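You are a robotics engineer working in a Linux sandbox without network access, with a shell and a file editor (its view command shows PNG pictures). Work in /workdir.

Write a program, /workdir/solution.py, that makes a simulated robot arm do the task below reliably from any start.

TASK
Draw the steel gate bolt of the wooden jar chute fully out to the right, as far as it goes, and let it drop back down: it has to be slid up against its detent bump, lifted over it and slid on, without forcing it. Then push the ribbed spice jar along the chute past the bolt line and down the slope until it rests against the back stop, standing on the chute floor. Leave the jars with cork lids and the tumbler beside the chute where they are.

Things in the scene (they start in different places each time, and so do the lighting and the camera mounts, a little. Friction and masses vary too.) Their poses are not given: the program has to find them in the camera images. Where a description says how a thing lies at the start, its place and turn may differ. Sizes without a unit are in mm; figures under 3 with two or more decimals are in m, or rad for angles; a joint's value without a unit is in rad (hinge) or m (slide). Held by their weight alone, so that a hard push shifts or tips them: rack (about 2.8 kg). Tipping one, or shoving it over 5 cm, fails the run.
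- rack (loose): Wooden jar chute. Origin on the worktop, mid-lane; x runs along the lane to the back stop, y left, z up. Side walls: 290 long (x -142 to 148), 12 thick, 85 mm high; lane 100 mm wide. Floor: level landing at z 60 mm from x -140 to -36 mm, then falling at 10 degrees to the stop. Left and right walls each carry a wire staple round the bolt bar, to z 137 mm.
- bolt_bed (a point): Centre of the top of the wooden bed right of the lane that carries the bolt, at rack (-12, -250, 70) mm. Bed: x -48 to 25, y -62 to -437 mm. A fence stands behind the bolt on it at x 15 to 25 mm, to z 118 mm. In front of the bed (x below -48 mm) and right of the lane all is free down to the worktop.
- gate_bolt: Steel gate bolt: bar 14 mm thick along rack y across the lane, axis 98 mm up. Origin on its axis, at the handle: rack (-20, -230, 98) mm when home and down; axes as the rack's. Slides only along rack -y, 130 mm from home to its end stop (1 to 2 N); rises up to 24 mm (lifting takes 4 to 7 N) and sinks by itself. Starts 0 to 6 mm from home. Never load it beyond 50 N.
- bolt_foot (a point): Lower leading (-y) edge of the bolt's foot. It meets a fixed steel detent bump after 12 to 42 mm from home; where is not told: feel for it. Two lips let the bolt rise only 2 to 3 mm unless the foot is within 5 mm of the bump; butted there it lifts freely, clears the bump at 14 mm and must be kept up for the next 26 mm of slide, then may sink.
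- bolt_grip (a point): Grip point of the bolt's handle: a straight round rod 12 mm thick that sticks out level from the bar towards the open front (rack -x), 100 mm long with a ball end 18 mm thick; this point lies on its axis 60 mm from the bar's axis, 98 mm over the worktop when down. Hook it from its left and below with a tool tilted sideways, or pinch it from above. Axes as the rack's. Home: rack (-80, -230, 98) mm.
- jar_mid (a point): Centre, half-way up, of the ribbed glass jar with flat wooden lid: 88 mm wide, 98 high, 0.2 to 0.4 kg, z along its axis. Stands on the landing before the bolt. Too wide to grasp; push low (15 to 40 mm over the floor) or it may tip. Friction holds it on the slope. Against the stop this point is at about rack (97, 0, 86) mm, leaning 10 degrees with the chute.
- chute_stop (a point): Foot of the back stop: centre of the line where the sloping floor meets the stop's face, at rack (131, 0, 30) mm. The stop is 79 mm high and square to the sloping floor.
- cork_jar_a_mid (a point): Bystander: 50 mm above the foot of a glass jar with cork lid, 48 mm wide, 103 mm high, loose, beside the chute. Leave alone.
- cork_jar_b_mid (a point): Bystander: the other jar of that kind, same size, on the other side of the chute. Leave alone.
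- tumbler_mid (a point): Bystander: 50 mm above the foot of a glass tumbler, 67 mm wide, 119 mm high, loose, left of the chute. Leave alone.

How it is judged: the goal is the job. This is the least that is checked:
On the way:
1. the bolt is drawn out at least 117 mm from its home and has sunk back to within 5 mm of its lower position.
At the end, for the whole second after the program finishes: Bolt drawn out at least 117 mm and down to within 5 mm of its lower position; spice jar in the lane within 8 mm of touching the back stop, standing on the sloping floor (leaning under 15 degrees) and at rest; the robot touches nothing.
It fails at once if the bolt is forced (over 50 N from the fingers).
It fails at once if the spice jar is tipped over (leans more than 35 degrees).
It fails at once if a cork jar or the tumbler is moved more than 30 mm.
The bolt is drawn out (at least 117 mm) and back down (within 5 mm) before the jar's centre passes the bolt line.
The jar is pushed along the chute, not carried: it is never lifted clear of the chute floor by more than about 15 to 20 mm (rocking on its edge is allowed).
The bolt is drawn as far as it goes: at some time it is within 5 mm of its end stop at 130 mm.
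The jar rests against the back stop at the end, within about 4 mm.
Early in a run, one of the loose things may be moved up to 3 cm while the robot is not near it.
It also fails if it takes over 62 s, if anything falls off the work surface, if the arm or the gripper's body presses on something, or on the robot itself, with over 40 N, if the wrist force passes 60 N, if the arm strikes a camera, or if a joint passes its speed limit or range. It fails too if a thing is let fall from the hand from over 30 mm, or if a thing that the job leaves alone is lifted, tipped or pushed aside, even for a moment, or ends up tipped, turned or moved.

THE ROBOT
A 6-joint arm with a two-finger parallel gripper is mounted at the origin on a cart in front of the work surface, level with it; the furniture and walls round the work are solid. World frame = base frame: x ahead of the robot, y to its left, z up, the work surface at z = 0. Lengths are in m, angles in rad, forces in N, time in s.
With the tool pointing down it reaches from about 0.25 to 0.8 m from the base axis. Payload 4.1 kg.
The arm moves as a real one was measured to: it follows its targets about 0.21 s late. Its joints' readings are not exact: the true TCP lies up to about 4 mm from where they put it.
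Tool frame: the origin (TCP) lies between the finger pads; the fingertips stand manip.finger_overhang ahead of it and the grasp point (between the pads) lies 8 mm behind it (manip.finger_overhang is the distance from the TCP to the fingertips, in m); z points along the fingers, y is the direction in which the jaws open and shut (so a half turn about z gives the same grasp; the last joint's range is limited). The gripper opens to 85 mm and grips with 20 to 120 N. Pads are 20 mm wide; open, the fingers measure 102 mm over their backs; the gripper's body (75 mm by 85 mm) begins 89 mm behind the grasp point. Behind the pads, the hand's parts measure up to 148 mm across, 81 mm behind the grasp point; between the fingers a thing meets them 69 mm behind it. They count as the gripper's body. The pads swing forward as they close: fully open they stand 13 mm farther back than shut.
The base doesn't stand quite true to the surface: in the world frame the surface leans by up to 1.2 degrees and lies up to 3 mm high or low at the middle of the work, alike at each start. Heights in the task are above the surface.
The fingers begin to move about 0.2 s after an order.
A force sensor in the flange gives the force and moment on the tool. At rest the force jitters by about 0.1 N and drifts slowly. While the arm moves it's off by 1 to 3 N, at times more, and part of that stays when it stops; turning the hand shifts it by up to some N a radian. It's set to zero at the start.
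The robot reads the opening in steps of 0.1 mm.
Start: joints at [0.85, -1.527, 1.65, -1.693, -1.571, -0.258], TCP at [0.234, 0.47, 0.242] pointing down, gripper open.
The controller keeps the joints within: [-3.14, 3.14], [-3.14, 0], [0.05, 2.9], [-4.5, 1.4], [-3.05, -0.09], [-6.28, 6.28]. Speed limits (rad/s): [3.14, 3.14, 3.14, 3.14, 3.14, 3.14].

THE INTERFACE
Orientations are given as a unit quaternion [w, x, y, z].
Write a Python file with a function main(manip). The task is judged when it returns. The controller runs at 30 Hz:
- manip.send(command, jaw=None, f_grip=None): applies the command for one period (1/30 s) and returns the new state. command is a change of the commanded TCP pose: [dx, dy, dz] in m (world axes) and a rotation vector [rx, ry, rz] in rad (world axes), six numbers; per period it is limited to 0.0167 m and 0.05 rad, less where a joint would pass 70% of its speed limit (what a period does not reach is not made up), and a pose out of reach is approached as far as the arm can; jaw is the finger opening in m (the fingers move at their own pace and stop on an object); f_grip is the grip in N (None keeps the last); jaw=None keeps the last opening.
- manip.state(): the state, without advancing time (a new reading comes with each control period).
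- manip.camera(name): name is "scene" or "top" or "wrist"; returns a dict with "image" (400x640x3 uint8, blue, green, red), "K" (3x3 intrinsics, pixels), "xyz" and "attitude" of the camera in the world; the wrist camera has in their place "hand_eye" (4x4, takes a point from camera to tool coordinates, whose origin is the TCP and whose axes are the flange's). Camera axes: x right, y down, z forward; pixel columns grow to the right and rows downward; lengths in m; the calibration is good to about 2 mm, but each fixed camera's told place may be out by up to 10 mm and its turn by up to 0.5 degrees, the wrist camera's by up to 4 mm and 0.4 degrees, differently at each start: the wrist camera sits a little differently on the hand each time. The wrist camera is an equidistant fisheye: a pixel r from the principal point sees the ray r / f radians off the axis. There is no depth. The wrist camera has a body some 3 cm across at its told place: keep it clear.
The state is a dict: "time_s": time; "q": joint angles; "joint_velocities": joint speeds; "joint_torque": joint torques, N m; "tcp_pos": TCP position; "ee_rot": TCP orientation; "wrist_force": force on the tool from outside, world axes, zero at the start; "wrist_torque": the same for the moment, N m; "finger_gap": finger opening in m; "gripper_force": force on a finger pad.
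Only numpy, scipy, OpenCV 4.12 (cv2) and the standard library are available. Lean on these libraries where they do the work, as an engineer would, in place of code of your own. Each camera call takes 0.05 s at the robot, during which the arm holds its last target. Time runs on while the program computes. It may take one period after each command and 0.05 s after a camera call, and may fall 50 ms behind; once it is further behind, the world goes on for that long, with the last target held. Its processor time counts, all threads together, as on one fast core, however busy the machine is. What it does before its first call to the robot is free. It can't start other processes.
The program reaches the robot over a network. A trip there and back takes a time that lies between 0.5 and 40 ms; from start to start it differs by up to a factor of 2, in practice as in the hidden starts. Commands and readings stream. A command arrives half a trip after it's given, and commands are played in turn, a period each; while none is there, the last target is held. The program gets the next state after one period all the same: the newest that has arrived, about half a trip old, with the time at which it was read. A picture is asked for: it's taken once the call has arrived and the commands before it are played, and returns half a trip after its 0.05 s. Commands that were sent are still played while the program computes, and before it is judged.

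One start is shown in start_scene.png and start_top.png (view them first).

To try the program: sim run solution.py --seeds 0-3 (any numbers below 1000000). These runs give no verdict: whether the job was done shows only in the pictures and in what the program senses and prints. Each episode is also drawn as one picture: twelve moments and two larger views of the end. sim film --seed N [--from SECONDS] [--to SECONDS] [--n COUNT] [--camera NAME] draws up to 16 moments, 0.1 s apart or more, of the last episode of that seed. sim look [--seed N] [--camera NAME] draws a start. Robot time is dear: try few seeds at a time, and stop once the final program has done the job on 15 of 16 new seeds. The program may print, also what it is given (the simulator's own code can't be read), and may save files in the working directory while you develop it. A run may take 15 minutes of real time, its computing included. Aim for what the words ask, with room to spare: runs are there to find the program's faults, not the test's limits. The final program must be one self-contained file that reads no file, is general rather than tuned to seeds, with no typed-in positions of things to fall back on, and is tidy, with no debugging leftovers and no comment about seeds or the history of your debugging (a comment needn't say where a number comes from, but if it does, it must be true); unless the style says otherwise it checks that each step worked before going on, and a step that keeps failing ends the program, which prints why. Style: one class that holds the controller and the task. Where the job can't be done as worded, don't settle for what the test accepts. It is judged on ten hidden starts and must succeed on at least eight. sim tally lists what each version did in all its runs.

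View /workdir/start_scene.png

View /workdir/start_top.png

```bash
cd /workdir; ls -la; sim --help; sim run --help; sim look --help; sim film --help; nproc; python3 -c "import cv2, scipy; print(cv2.__version__, scipy.__version__)"
```

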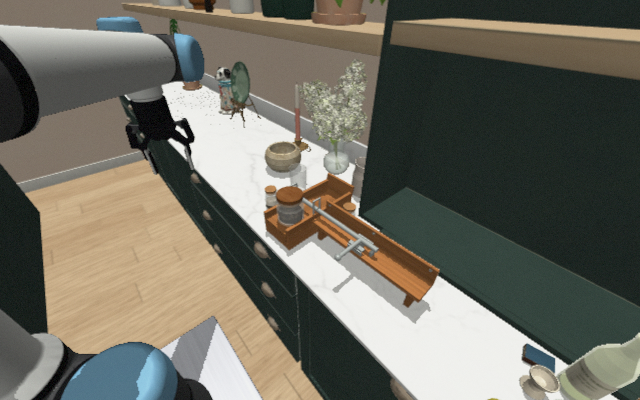

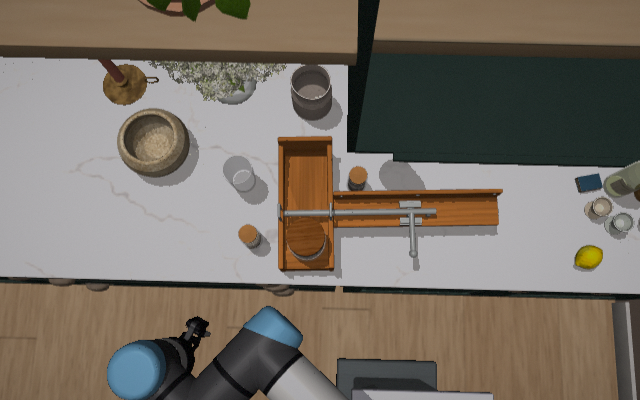

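```text
total 760
drwxr-xr-x  3 agent agent   4096 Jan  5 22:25 .
drwxr-xr-x 23 root  root    4096 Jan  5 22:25 ..
drwxr-xr-x  2 agent agent   4096 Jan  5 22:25 pics
-rw-r--r--  1 agent agent 419875 Jan  1  1970 start_scene.png
-rw-r--r--  1 agent agent 340263 Jan  1  1970 start_top.png
usage: sim [-h] {run,look,film,tally} ...

positional arguments:
  {run,look,film,tally}

options:
  -h, --help            show this help message and exit
usage: sim run [-h] [--seeds SEEDS] [--film] program

positional arguments:
  program

options:
  -h, --help     show this help message and exit
  --seeds SEEDS
  --film
usage: sim look [-h] [--seed SEED] [--camera CAMERA]

options:
  -h, --help       show this help message and exit
  --seed SEED
  --camera CAMERA
usage: sim film [-h] [--seed SEED] [--from START] [--to STOP] [--n N]
                [--camera CAMERA]

options:
  -h, --help       show this help message and exit
  --seed SEED
  --from START
  --to STOP
  --n N
  --camera CAMERA
4
4.12.0 1.16.1
```

```bash
cd /workdir; mkdir -p d; cat > probe.py <<'E'
import numpy as np, cv2, pickle, time
def main(manip):
    s=manip.state(); print(s, manip.finger_overhang, [a for a in dir(manip) if a[0]!='_'])
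    out={'s':s}
    for n in ('scene','top','wrist'):
        c=manip.camera(n); out[n]=c
        print(n,{k:v for k,v in c.items() if k!='image'})
    pickle.dump(out,open('d/p%d.pkl'%int(abs(out['top']['xyz'][0])*1e6),'wb'))
E
sim run probe.py --seeds 0-1; ls d pics; for s in 2 3 4 5; do sim look --seed $s --camera top; done; sim look --seed 0 --camera wrist
```

```text
seed 0: ran (1.46 s)
  peaks (forces smoothed over 0.04 s; joint_speed as a share of its limit): {'wrist_N': 0.03, 'joint_speed': 0.0}
  printed:
    {'time_s': 0.0, 'q': array([ 0.8499  , -1.527096,  1.649604, -1.6932  , -1.5708  , -0.258108]), 'joint_velocities': array([ 1.02546505e-03, -6.23218546e-04, -2.89789513e-03, -5.03606798e-04,
           -2.32291646e-03,  7.46288903e-05]), 'joint_torque': array([ 3.07867793e-01, -2.54376192e+01, -2.28830275e+01, -2.50159463e+00,
           -1.33059268e-05,  7.81388903e-03]), 'tcp_pos': array([0.23438219, 0.46976183, 0.24215472]), 'ee_rot': array([ 1.69674778e-05,  8.50424853e-01,  5.26096538e-01, -4.93608938e-05]), 'wrist_force': array([0., 0., 0.]), 'wrist_torque': array([-4.99191770e-05, -7.02378768e-04,  4.24876221e-04]), 'gripper_force': 0.0, 'finger_gap': 0.085422} 0.011 ['IKError', 'camera', 'finger_overhang', 'send', 'state']
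    scene {'K': array([[265.40896432,   0.        , 316.90517388],
           [  0.        , 265.40896432, 199.2885924 ],
           [  0.        ,   0.        ,   1.        ]]), 'xyz': array([ 0.10782951, -0.27962279,  0.59757844]), 'attitude': array([-0.41886283,  0.83291758, -0.32929985,  0.14954545])}
    top {'K': array([[589.48701544,   0.        , 323.48646401],
           [  0.        , 589.48701544, 197.24529361],
           [  0.        ,   0.        ,   1.        ]]), 'xyz': array([0.31166191, 0.24400571, 1.38183032]), 'attitude': array([ 0.07311214, -0.70323052,  0.70382019, -0.06898248])}
    wrist {'K': array([[309.70691629,   0.        , 318.14026976],
           [  0.        , 309.70691629, 204.10891656],
           [  0.        ,   0.        ,   1.        ]]), 'hand_eye': array([[ 5.64705461e-04, -9.75178557e-01, -2.21419204e-01,
             6.52160266e-02],
           [ 9.99999592e-01,  7.06797740e-04, -5.62502110e-04,
            -5.67635637e-03],
           [ 7.05038589e-04, -2.21418796e-01,  9.75178558e-01,
            -1.77806003e-01],
           [ 0.00000000e+00,  0.00000000e+00,  0.00000000e+00,
             1.00000000e+00]])}
seed 1: ran (1.46 s)
  peaks (forces smoothed over 0.04 s; joint_speed as a share of its limit): {'wrist_N': 0.03, 'joint_speed': 0.0}
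  printed:
    {'time_s': 0.0, 'q': array([ 0.8499  , -1.527096,  1.649604, -1.6932  , -1.5708  , -0.258096]), 'joint_velocities': array([-0.00039287,  0.00037661, -0.00259539,  0.00026465,  0.00162387,
            0.00186425]), 'joint_torque': array([ 3.12096771e-01, -2.54631918e+01, -2.28733755e+01, -2.49869851e+00,
            2.15366212e-02,  1.81737268e-02]), 'tcp_pos': array([0.23438219, 0.46976183, 0.24215472]), 'ee_rot': array([ 1.69677739e-05,  8.50428010e-01,  5.26091435e-01, -4.93607920e-05]), 'wrist_force': array([0., 0., 0.]), 'wrist_torque': array([0.00814097, 0.005427  , 0.00306761]), 'gripper_force': 0.0, 'finger_gap': 0.085422} 0.011 ['IKError', 'camera', 'finger_overhang', 'send', 'state']
    scene {'K': array([[265.40896432,   0.        , 316.90517388],
           [  0.        , 265.40896432, 199.2885924 ],
           [  0.        ,   0.        ,   1.        ]]), 'xyz': array([ 0.12574195, -0.26006173,  0.59677002]), 'attitude': array([-0.41836051,  0.83406474, -0.32161943,  0.16084601])}
    top {'K': array([[589.48701544,   0.        , 323.48646401],
           [  0.        , 589.48701544, 197.24529361],
           [  0.        ,   0.        ,   1.        ]]), 'xyz': array([0.30657634, 0.23488648, 1.37404119]), 'attitude': array([ 0.06448948, -0.69742526,  0.71117568, -0.06056615])}
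    wrist {'K': array([[309.70691629,   0.        , 318.14026976],
           [  0.        , 309.70691629, 204.10891656],
           [  0.        ,   0.        ,   1.        ]]), 'hand_eye': array([[ 5.64705461e-04, -9.75178557e-01, -2.21419204e-01,
             6.52160223e-02],
           [ 9.99999592e-01,  7.06797740e-04, -5.62502110e-04,
            -5.67515886e-03],
           [ 7.05038589e-04, -2.21418796e-01,  9.75178558e-01,
            -1.77801545e-01],
           [ 0.00000000e+00,  0.00000000e+00,  0.00000000e+00,
             1.00000000e+00]])}
2 run
d:
p306576.pkl
p311661.pkl

pics:
picture: /workdir/pics/look_1.png
picture: /workdir/pics/look_2.png
picture: /workdir/pics/look_3.png
picture: /workdir/pics/look_4.png
picture: /workdir/pics/look_5.png
```

```bash
cd /workdir; python3 -c "
import cv2,numpy as np
I=[cv2.imread('pics/look_%d.png'%i) for i in range(1,6)]
print([i.shape for i in I])
cv2.imwrite('d/m.png',np.vstack([np.hstack(I[:2]),np.hstack(I[2:4])]))
t=cv2.imread('start_top.png');cv2.imwrite('d/z.png',cv2.resize(t[110:300,220:520],None,fx=4,fy=4,interpolation=cv2.INTER_CUBIC))
t=cv2.imread('start_scene.png');cv2.imwrite('d/z2.png',cv2.resize(t[150:320,240:460],None,fx=5,fy=5,interpolation=cv2.INTER_CUBIC))
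"
```

View /workdir/d/m.png

View /workdir/d/z.png

View /workdir/d/z2.png

View /workdir/pics/look_5.png

```text
[(400, 640, 3), (400, 640, 3), (400, 640, 3), (400, 640, 3), (400, 640, 3)]
```

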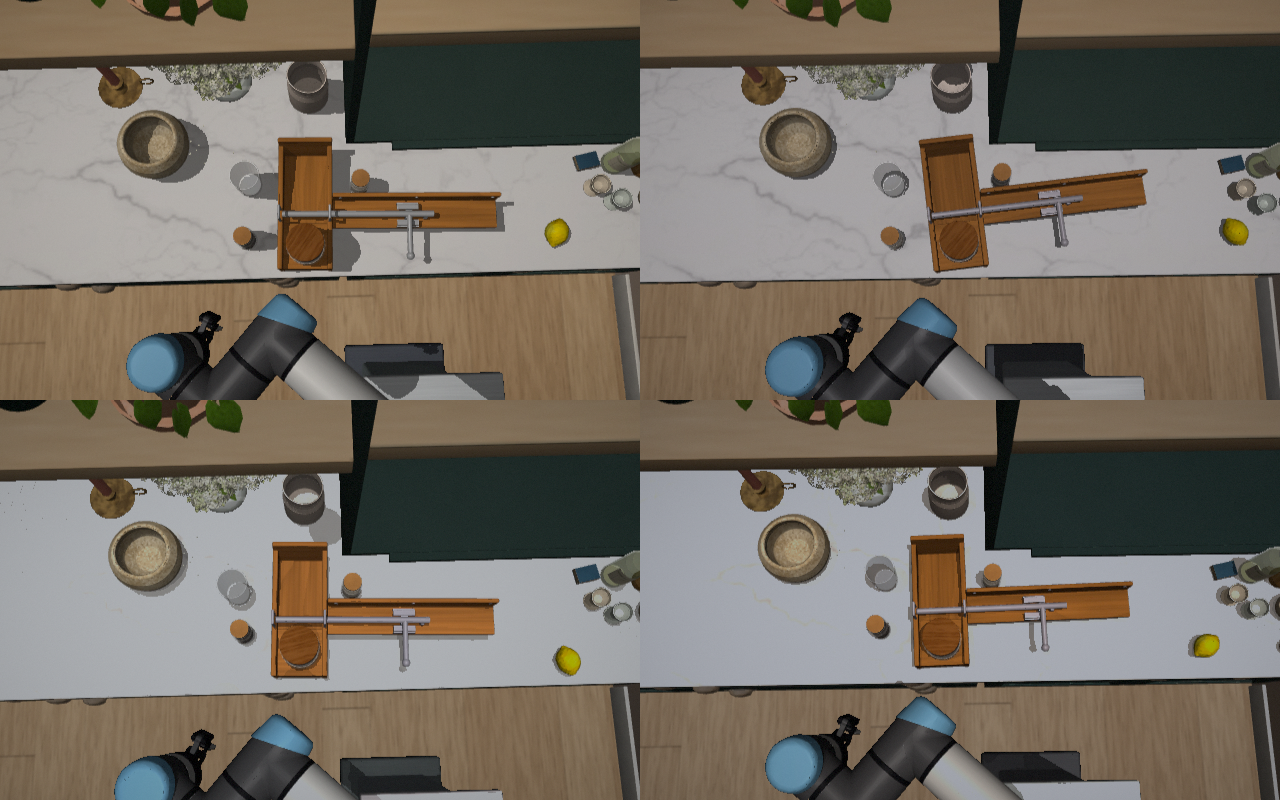

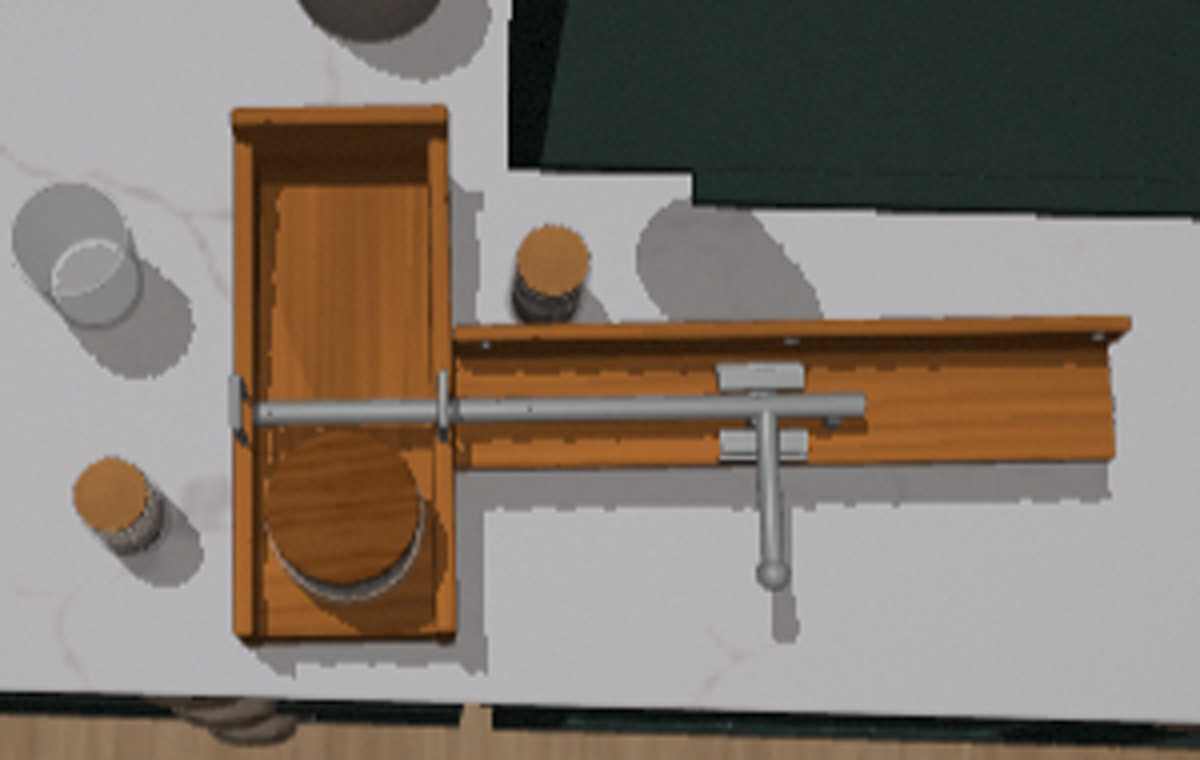

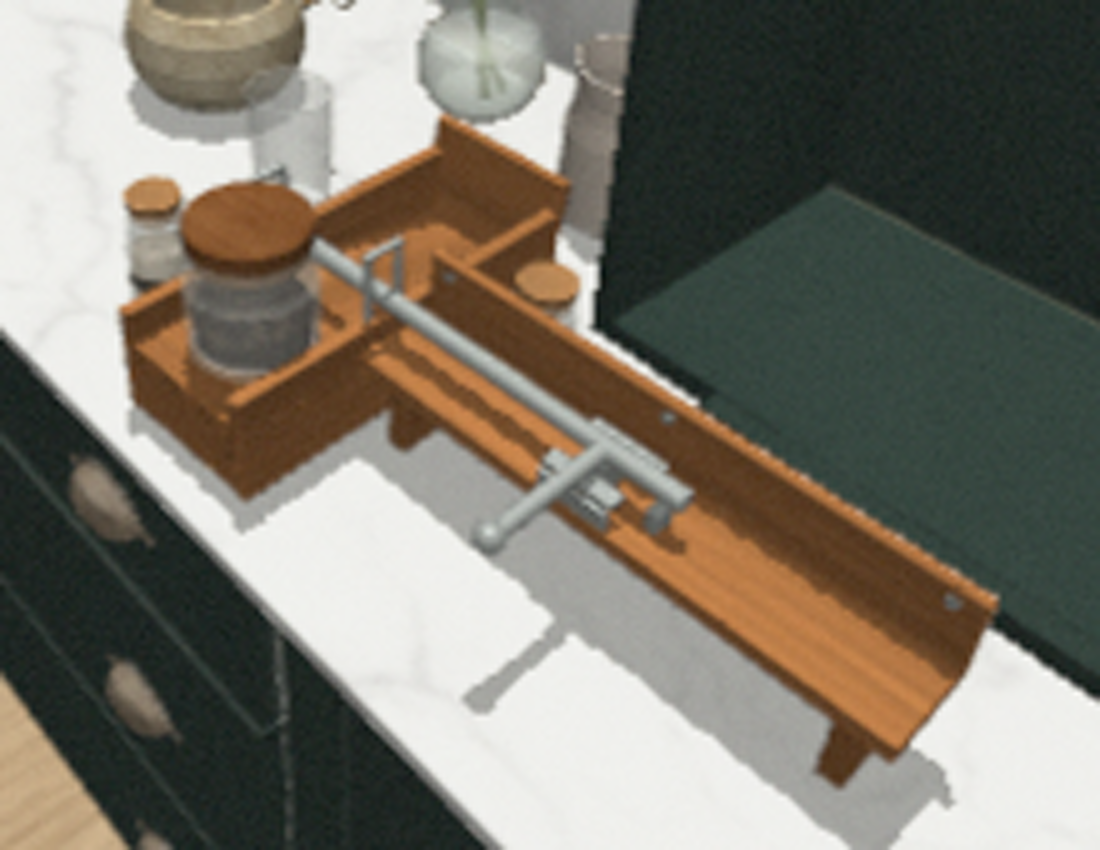

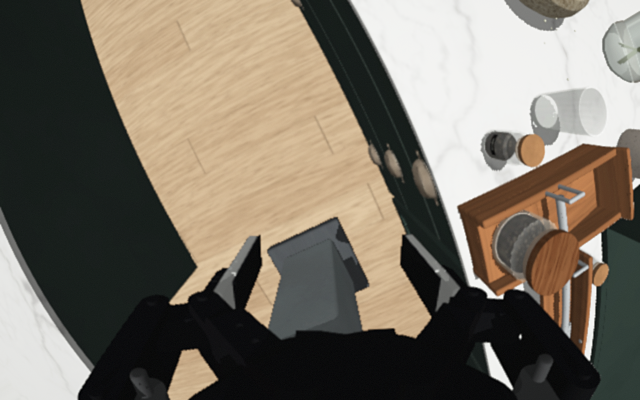

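```bash
cd /workdir; cat > probe.py <<'E'
import numpy as np, cv2, pickle, time
from scipy.spatial.transform import Rotation as R
def rot(q): return R.from_quat(np.roll(q,-1))
def wood(img):
    h=cv2.cvtColor(img,cv2.COLOR_BGR2HSV)
    return cv2.inRange(h,(5,130,30),(20,255,255))
def coarse(c):
    res=.004; xs=np.arange(.1,1.0,res); ys=np.arange(-.7,.9,res)
    P=np.stack([*np.meshgrid(xs,ys),np.full((len(ys),len(xs)),.085)],-1)
    p=(P-c['xyz'])@rot(c['attitude']).as_matrix()@c['K'].T
    uv=(p[...,:2]/p[...,2:]).astype(np.float32)
    m=cv2.remap(wood(c['image']),uv,None,cv2.INTER_LINEAR).astype(np.float32)/255
    g=np.arange(-120,121)*res; X,Y=np.meshgrid(g,g); best=(-1,)
    for a in np.radians(np.arange(-30,31,2)):
        x=X*np.cos(a)+Y*np.sin(a); y=-X*np.sin(a)+Y*np.cos(a)
        t=(((x>-.142)&(x<.156)&(abs(y)<.062))|((x>-.048)&(x<.03)&(y<0)&(y>-.437))).astype(np.float32)
        ring=cv2.dilate(t,np.ones((9,9)))-t
        s=cv2.filter2D(m,-1,t/t.sum()-ring/ring.sum(),borderType=cv2.BORDER_CONSTANT)
        _,v,_,l=cv2.minMaxLoc(s)
        if v>best[0]: best=(v,xs[l[0]],ys[l[1]],a)
    return best
def main(manip):
    s=manip.state(); out={}
    out['top']=manip.camera('top'); out['scene']=manip.camera('scene')
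    v,x,y,a=coarse(out['top']); print(v,x,y,a)
    Rr=R.from_euler('z',a); o=np.array([x,y,0])
    p=s['tcp_pos'].copy(); r=rot(s['ee_rot']); out['w']=[]
    for tp,tilt,T in [((-.12,-.02,.25),10,2.0),((-.10,-.16,.25),0,1.5),((-.08,-.23,.16),0,1.5),((-.10,-.16,.25),0,1.2),((-.17,0,.20),25,2),((-.19,0,.09),25,1.5)]:
        p1=o+Rr.apply(tp); r1=Rr*R.from_euler('y',-tilt,degrees=True)*R.from_euler('x',np.pi)
        n=int(T*30); u=np.linspace(0,1,n+1); u=np.diff(u**3*(10-15*u+6*u*u))
        d=np.r_[p1-p,(r1*r.inv()).as_rotvec()]
        for k in u: s=manip.send(d*k,jaw=.04)
        for k in range(15): s=manip.send(np.zeros(6))
        p,r=p1,r1
        print(s['time_s'],s['tcp_pos']-p,(rot(s['ee_rot'])*r.inv()).as_rotvec(),s['q'],s['wrist_force'])
        out['w'].append((s,manip.camera('wrist')))
    pickle.dump(out,open('d/w%d.pkl'%int(abs(out['top']['xyz'][0])*1e6),'wb'))
E
sim run probe.py --seeds 3; ls d pics; python3 -c "
import pickle,glob,cv2,numpy as np
o=pickle.load(open(glob.glob('d/w*.pkl')[0],'rb'));I=[w[1]['image'] for w in o['w']]
cv2.imwrite('d/m.png',cv2.resize(np.vstack([np.hstack(I[:2]),np.hstack([I[2],I[4]])]),None,fx=1.5,fy=1.5,interpolation=cv2.INTER_CUBIC))"
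```

View /workdir/d/m.png

```text
seed 3: ran (14.59 s, 0.17 s of it while the program computed)
  peaks (forces smoothed over 0.04 s; joint_speed as a share of its limit): {'wrist_N': 0.52, 'joint_speed': 0.19}
  printed:
    0.7822493314743042 0.5400000000000004 0.2600000000000009 0.10471975511965978
    2.775 [-3.39535976e-05  4.24023717e-05 -3.71836721e-06] [-3.37539214e-05  3.48865038e-05  1.93297677e-04] [ 0.224412 -1.748352  1.890552 -1.886268 -1.591524  0.117696] [-0.00189663 -1.73933862 -0.56849133]
    4.825 [-8.61530164e-06  5.65752976e-05  3.62134664e-06] [ 1.29600893e-05 -7.72764430e-05  4.24564943e-06] [-0.096252 -1.673808  1.771476 -1.66854  -1.570776 -0.200976] [-0.20286026 -1.25711391 -0.15947323]
    6.875 [-1.07363236e-05  2.75171729e-05  3.02080843e-05] [1.00222377e-05 6.18269990e-06 4.24484567e-06] [-0.232644 -1.579104  1.918296 -1.90998  -1.570788 -0.337368] [ 0.03623702 -1.38996917  0.38598655]
    8.6333 [ 2.37092714e-05 -3.98423412e-05 -5.36885136e-05] [-6.32113520e-06 -2.71908434e-05  1.62448295e-05] [-0.096444 -1.673724  1.771536 -1.668636 -1.5708   -0.20118 ] [ 0.45388065 -1.89340509 -2.01412711]
    11.1833 [ 1.15029083e-05 -2.32411642e-05  7.58714111e-06] [-1.76823267e-05  8.90984036e-05  1.79630963e-05] [ 0.339816 -1.936992  2.278932 -2.338392 -1.66938   0.213756] [ 0.68804051 -1.94928999  0.44486215]
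    13.2333 [ 1.00117829e-05 -4.03640392e-07  4.15352704e-05] [-6.27503830e-06  6.78916603e-06 -9.29829371e-06] [ 0.355992 -1.795296  2.5164   -2.716128 -1.676076  0.228588] [ 0.22945138 -1.959929   -0.09366568]
seed 3 drawn, picture: /workdir/pics/film_3_3.png
1 run
d:
m.png
p306576.pkl
p311661.pkl
w310837.pkl
z.png
z2.png

pics:
film_3_3.png
look_1.png
look_2.png
look_3.png
look_4.png
look_5.png
```

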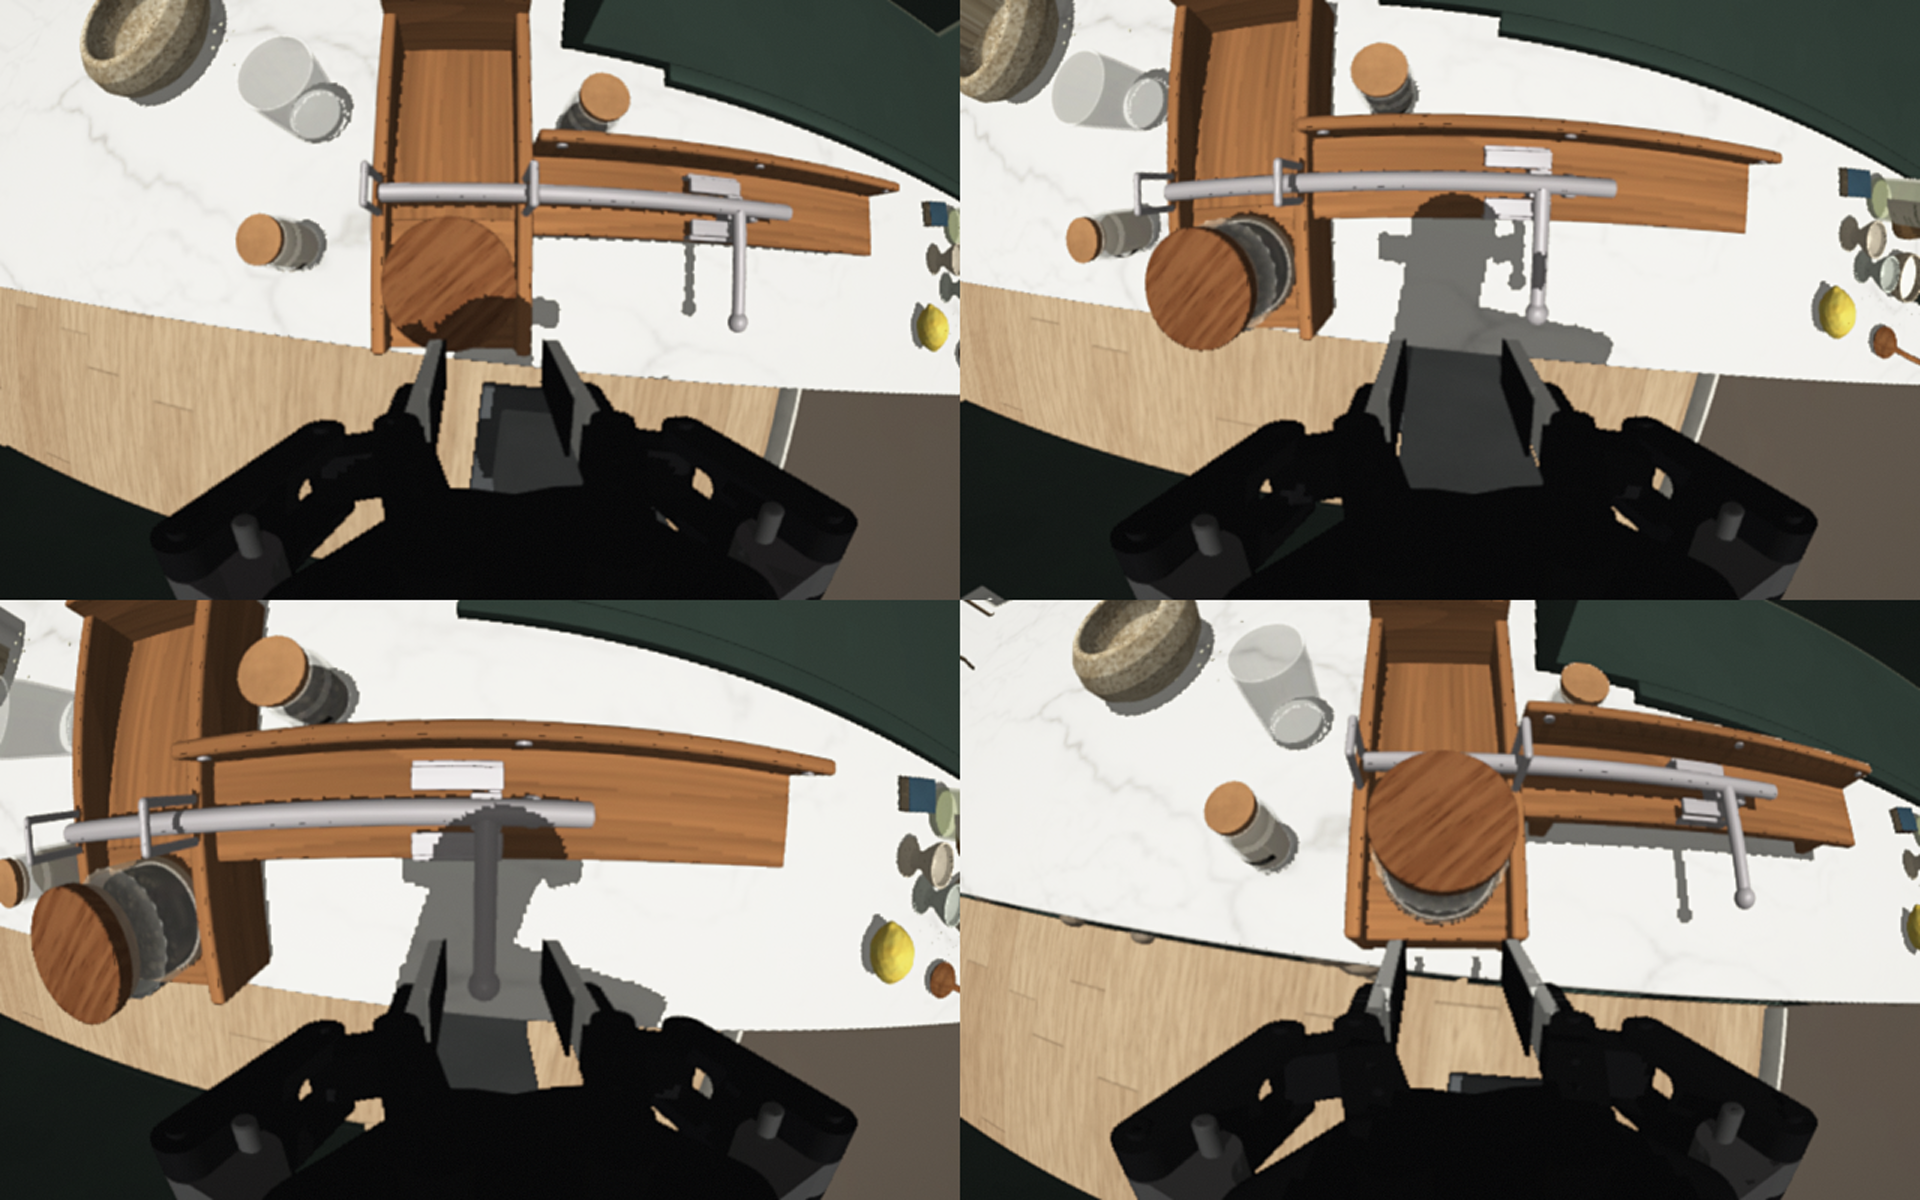

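```bash
cd /workdir; cat > vis.py <<'E'
import numpy as np, cv2, pickle, glob, time
from scipy.spatial.transform import Rotation as R
from scipy.optimize import least_squares
from probe import rot, coarse
def view(s,c):
    Rt=rot(s['ee_rot']).as_matrix(); H=c['hand_eye']
    return dict(img=c['image'],K=c['K'],C=s['tcp_pos']+Rt@H[:3,3],R=Rt@H[:3,:3])
def proj(v,P):
    p=(P-v['C'])@v['R']; r=np.hypot(p[...,0],p[...,1])+1e-12
    return p[...,:2]*(np.arctan2(r,p[...,2])/r)[...,None]*v['K'][0,0]+v['K'][:2,2]
def samp(v,P): return cv2.remap(v['img'],proj(v,P).astype(np.float32),None,cv2.INTER_LINEAR)
def wood(img): return cv2.inRange(cv2.cvtColor(img,cv2.COLOR_BGR2HSV),(4,115,25),(20,255,255))>0
B=np.array([[[-142,50,0],[148,62,85]],[[-142,-62,0],[148,-50,85]],[[-140,-50,0],[140,50,60]],[[-48,-437,58],[25,-62,70]],[[15,-437,70],[25,-62,118]]])*1e-3
O=np.array([[[-145,-52,60],[-25,52,160]],[[130,-64,0],[165,64,115]]])*1e-3
def hits(C,P,B):
    t=(B[None]-C)/(P-C)[:,None,None,:]
    return (t.min(2).max(-1)<t.max(2).min(-1)).any(1)
def edges():
    P=[];D=[]
    for b in B[[0,1,3,4]]:
        for a in range(3):
            for i in (0,1):
                for j in (0,1):
                    for t in np.arange(b[0,a]+.005,b[1,a]-.004,.005):
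                        p=np.zeros(3);p[a]=t;p[(a+1)%3]=b[i,(a+1)%3];p[(a+2)%3]=b[j,(a+2)%3]
                        P.append(p);D.append(np.eye(3)[a])
    return np.array(P),np.array(D)
EP,ED=edges()
def fit(vs,x,dbg=None):
    for w in (.03,.02,.012,.006,.004):
        Rr=R.from_rotvec(x[3:]).as_matrix(); obs=[]
        for v in vs:
            C=(v['C']-x[:3])@Rr
            n=np.cross(EP-C,ED); n/=np.linalg.norm(n,axis=1)[:,None]
            a,b=hits(C,EP+n*3e-4,B),hits(C,EP-n*3e-4,B)
            n[a]*=-1; k=(a!=b)&~hits(C,EP+n*.003,np.r_[B,O])
            P,D,n=EP[k],ED[k],n[k]
            s=np.arange(-w-.003,w+.003,.0005)
            col=samp(v,(P[:,None]+n[:,None]*s[:,None])@Rr.T+x[:3]); m=wood(col); f=col.astype(float)
            g=np.linalg.norm(f[:,7:-3]-f[:,3:-7],axis=2)*(m[:,:-10]&~m[:,10:]&(f[:,10:].max(2)>60))
            i=g.argmax(1); ok=g.max(1)>15
            ww=g**2*(abs(np.arange(g.shape[1])-i[:,None])<=3)
            off=(ww[ok]@s[5:-5])/ww[ok].sum(1)
            Q=(P[ok]+n[ok]*off[:,None])@Rr.T+x[:3]
            obs.append((P[ok],D[ok],Q,Q-v['C'])); v['dbg']=(P,ok,off)
        P,D,Q,ray=map(np.concatenate,zip(*obs))
        def res(x):
            r=R.from_rotvec(x[3:]); n=np.cross(ray,r.apply(D)); n/=np.linalg.norm(n,axis=1)[:,None]
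            return np.r_[((r.apply(P)+x[:3]-Q)*n).sum(1),x[3:5]*.1]
        x=least_squares(res,x,loss='soft_l1' if w>.01 else 'cauchy',f_scale=w/6).x
    e=res(x); print(np.round(x[:3]*1e3,1),np.round(np.degrees(x[3:]),2),len(e),np.median(abs(e))*1e3,(abs(e)<.001).mean())
    return x
if __name__=='__main__':
    o=pickle.load(open(glob.glob('d/w*.pkl')[0],'rb'))
    _,a,b,c=coarse(o['top']); x0=np.array([a,b,0,0,0,c]); vs=[view(*w) for w in o['w']]
    for ids in ([0],[1],[2],[4],[0,1],[1,2],[0,1,2,4]):
        t=time.time(); x=fit([vs[i] for i in ids],x0); print(ids,time.time()-t)
    I=[]
    for i in (0,1,2,4):
        v=vs[i]; im=cv2.resize(v['img'],None,fx=1.5,fy=1.5,interpolation=cv2.INTER_CUBIC); P,ok,off=v['dbg']; e=np.full(len(P),9.);e[ok]=off
        W=lambda P:R.from_rotvec(x[3:]).apply(P)+x[:3]
        dot=lambda p,c:cv2.circle(im,tuple(np.round((p+.5)*1.5-.5).astype(int)),1,c,-1)
        for p,k in zip(proj(v,W(P)),e): dot(p,(0,200,0) if abs(k)<.001 else (255,0,0) if k==9 else (0,0,255))
        for p in proj(v,W(np.array([[xx,-.23+dy,.098] for xx in np.arange(-.12,-.019,.01) for dy in(-.006,.006)]))): dot(p,(255,0,255))
        t=np.linspace(0,6.28,40)
        for p in proj(v,W(np.c_[-.08+.044*np.cos(t),.044*np.sin(t),t*0+.158])): dot(p,(255,255,0))
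        I.append(im)
    cv2.imwrite('d/m.png',np.vstack([np.hstack(I[:2]),np.hstack(I[2:])]))
E
python3 vis.py
```

View /workdir/d/m.png

```text
[541.2 266.7   1.8] [ 0.58 -1.01  5.5 ] 224 0.19358655488825474 0.9151785714285714
[0] 0.056031227111816406
[ 5.447e+02  2.673e+02 -5.000e-01] [-0.29 -1.65  5.42] 233 0.23945092287490508 0.9656652360515021
[1] 0.047057390213012695
[544.5 267.5   1.6] [-0.09 -1.48  5.47] 213 0.3105612760107081 0.9295774647887324
[2] 0.0488591194152832
[5.428e+02 2.671e+02 5.000e-01] [ 0.61 -1.43  5.56] 222 0.2694897827556315 0.8018018018018018
[4] 0.04902243614196777
[543.5 267.    1. ] [ 0.52 -1.08  5.46] 458 0.46258406355543635 0.6353711790393013
[0, 1] 0.0863790512084961
[544.7 267.2   1.4] [-0.   -1.62  5.44] 445 0.29515632111629 0.898876404494382
[1, 2] 0.08149003982543945
[542.4 267.7   1.3] [ 1.13 -0.46  5.55] 888 0.5097802543096732 0.6914414414414415
[0, 1, 2, 4] 0.1595151424407959
```

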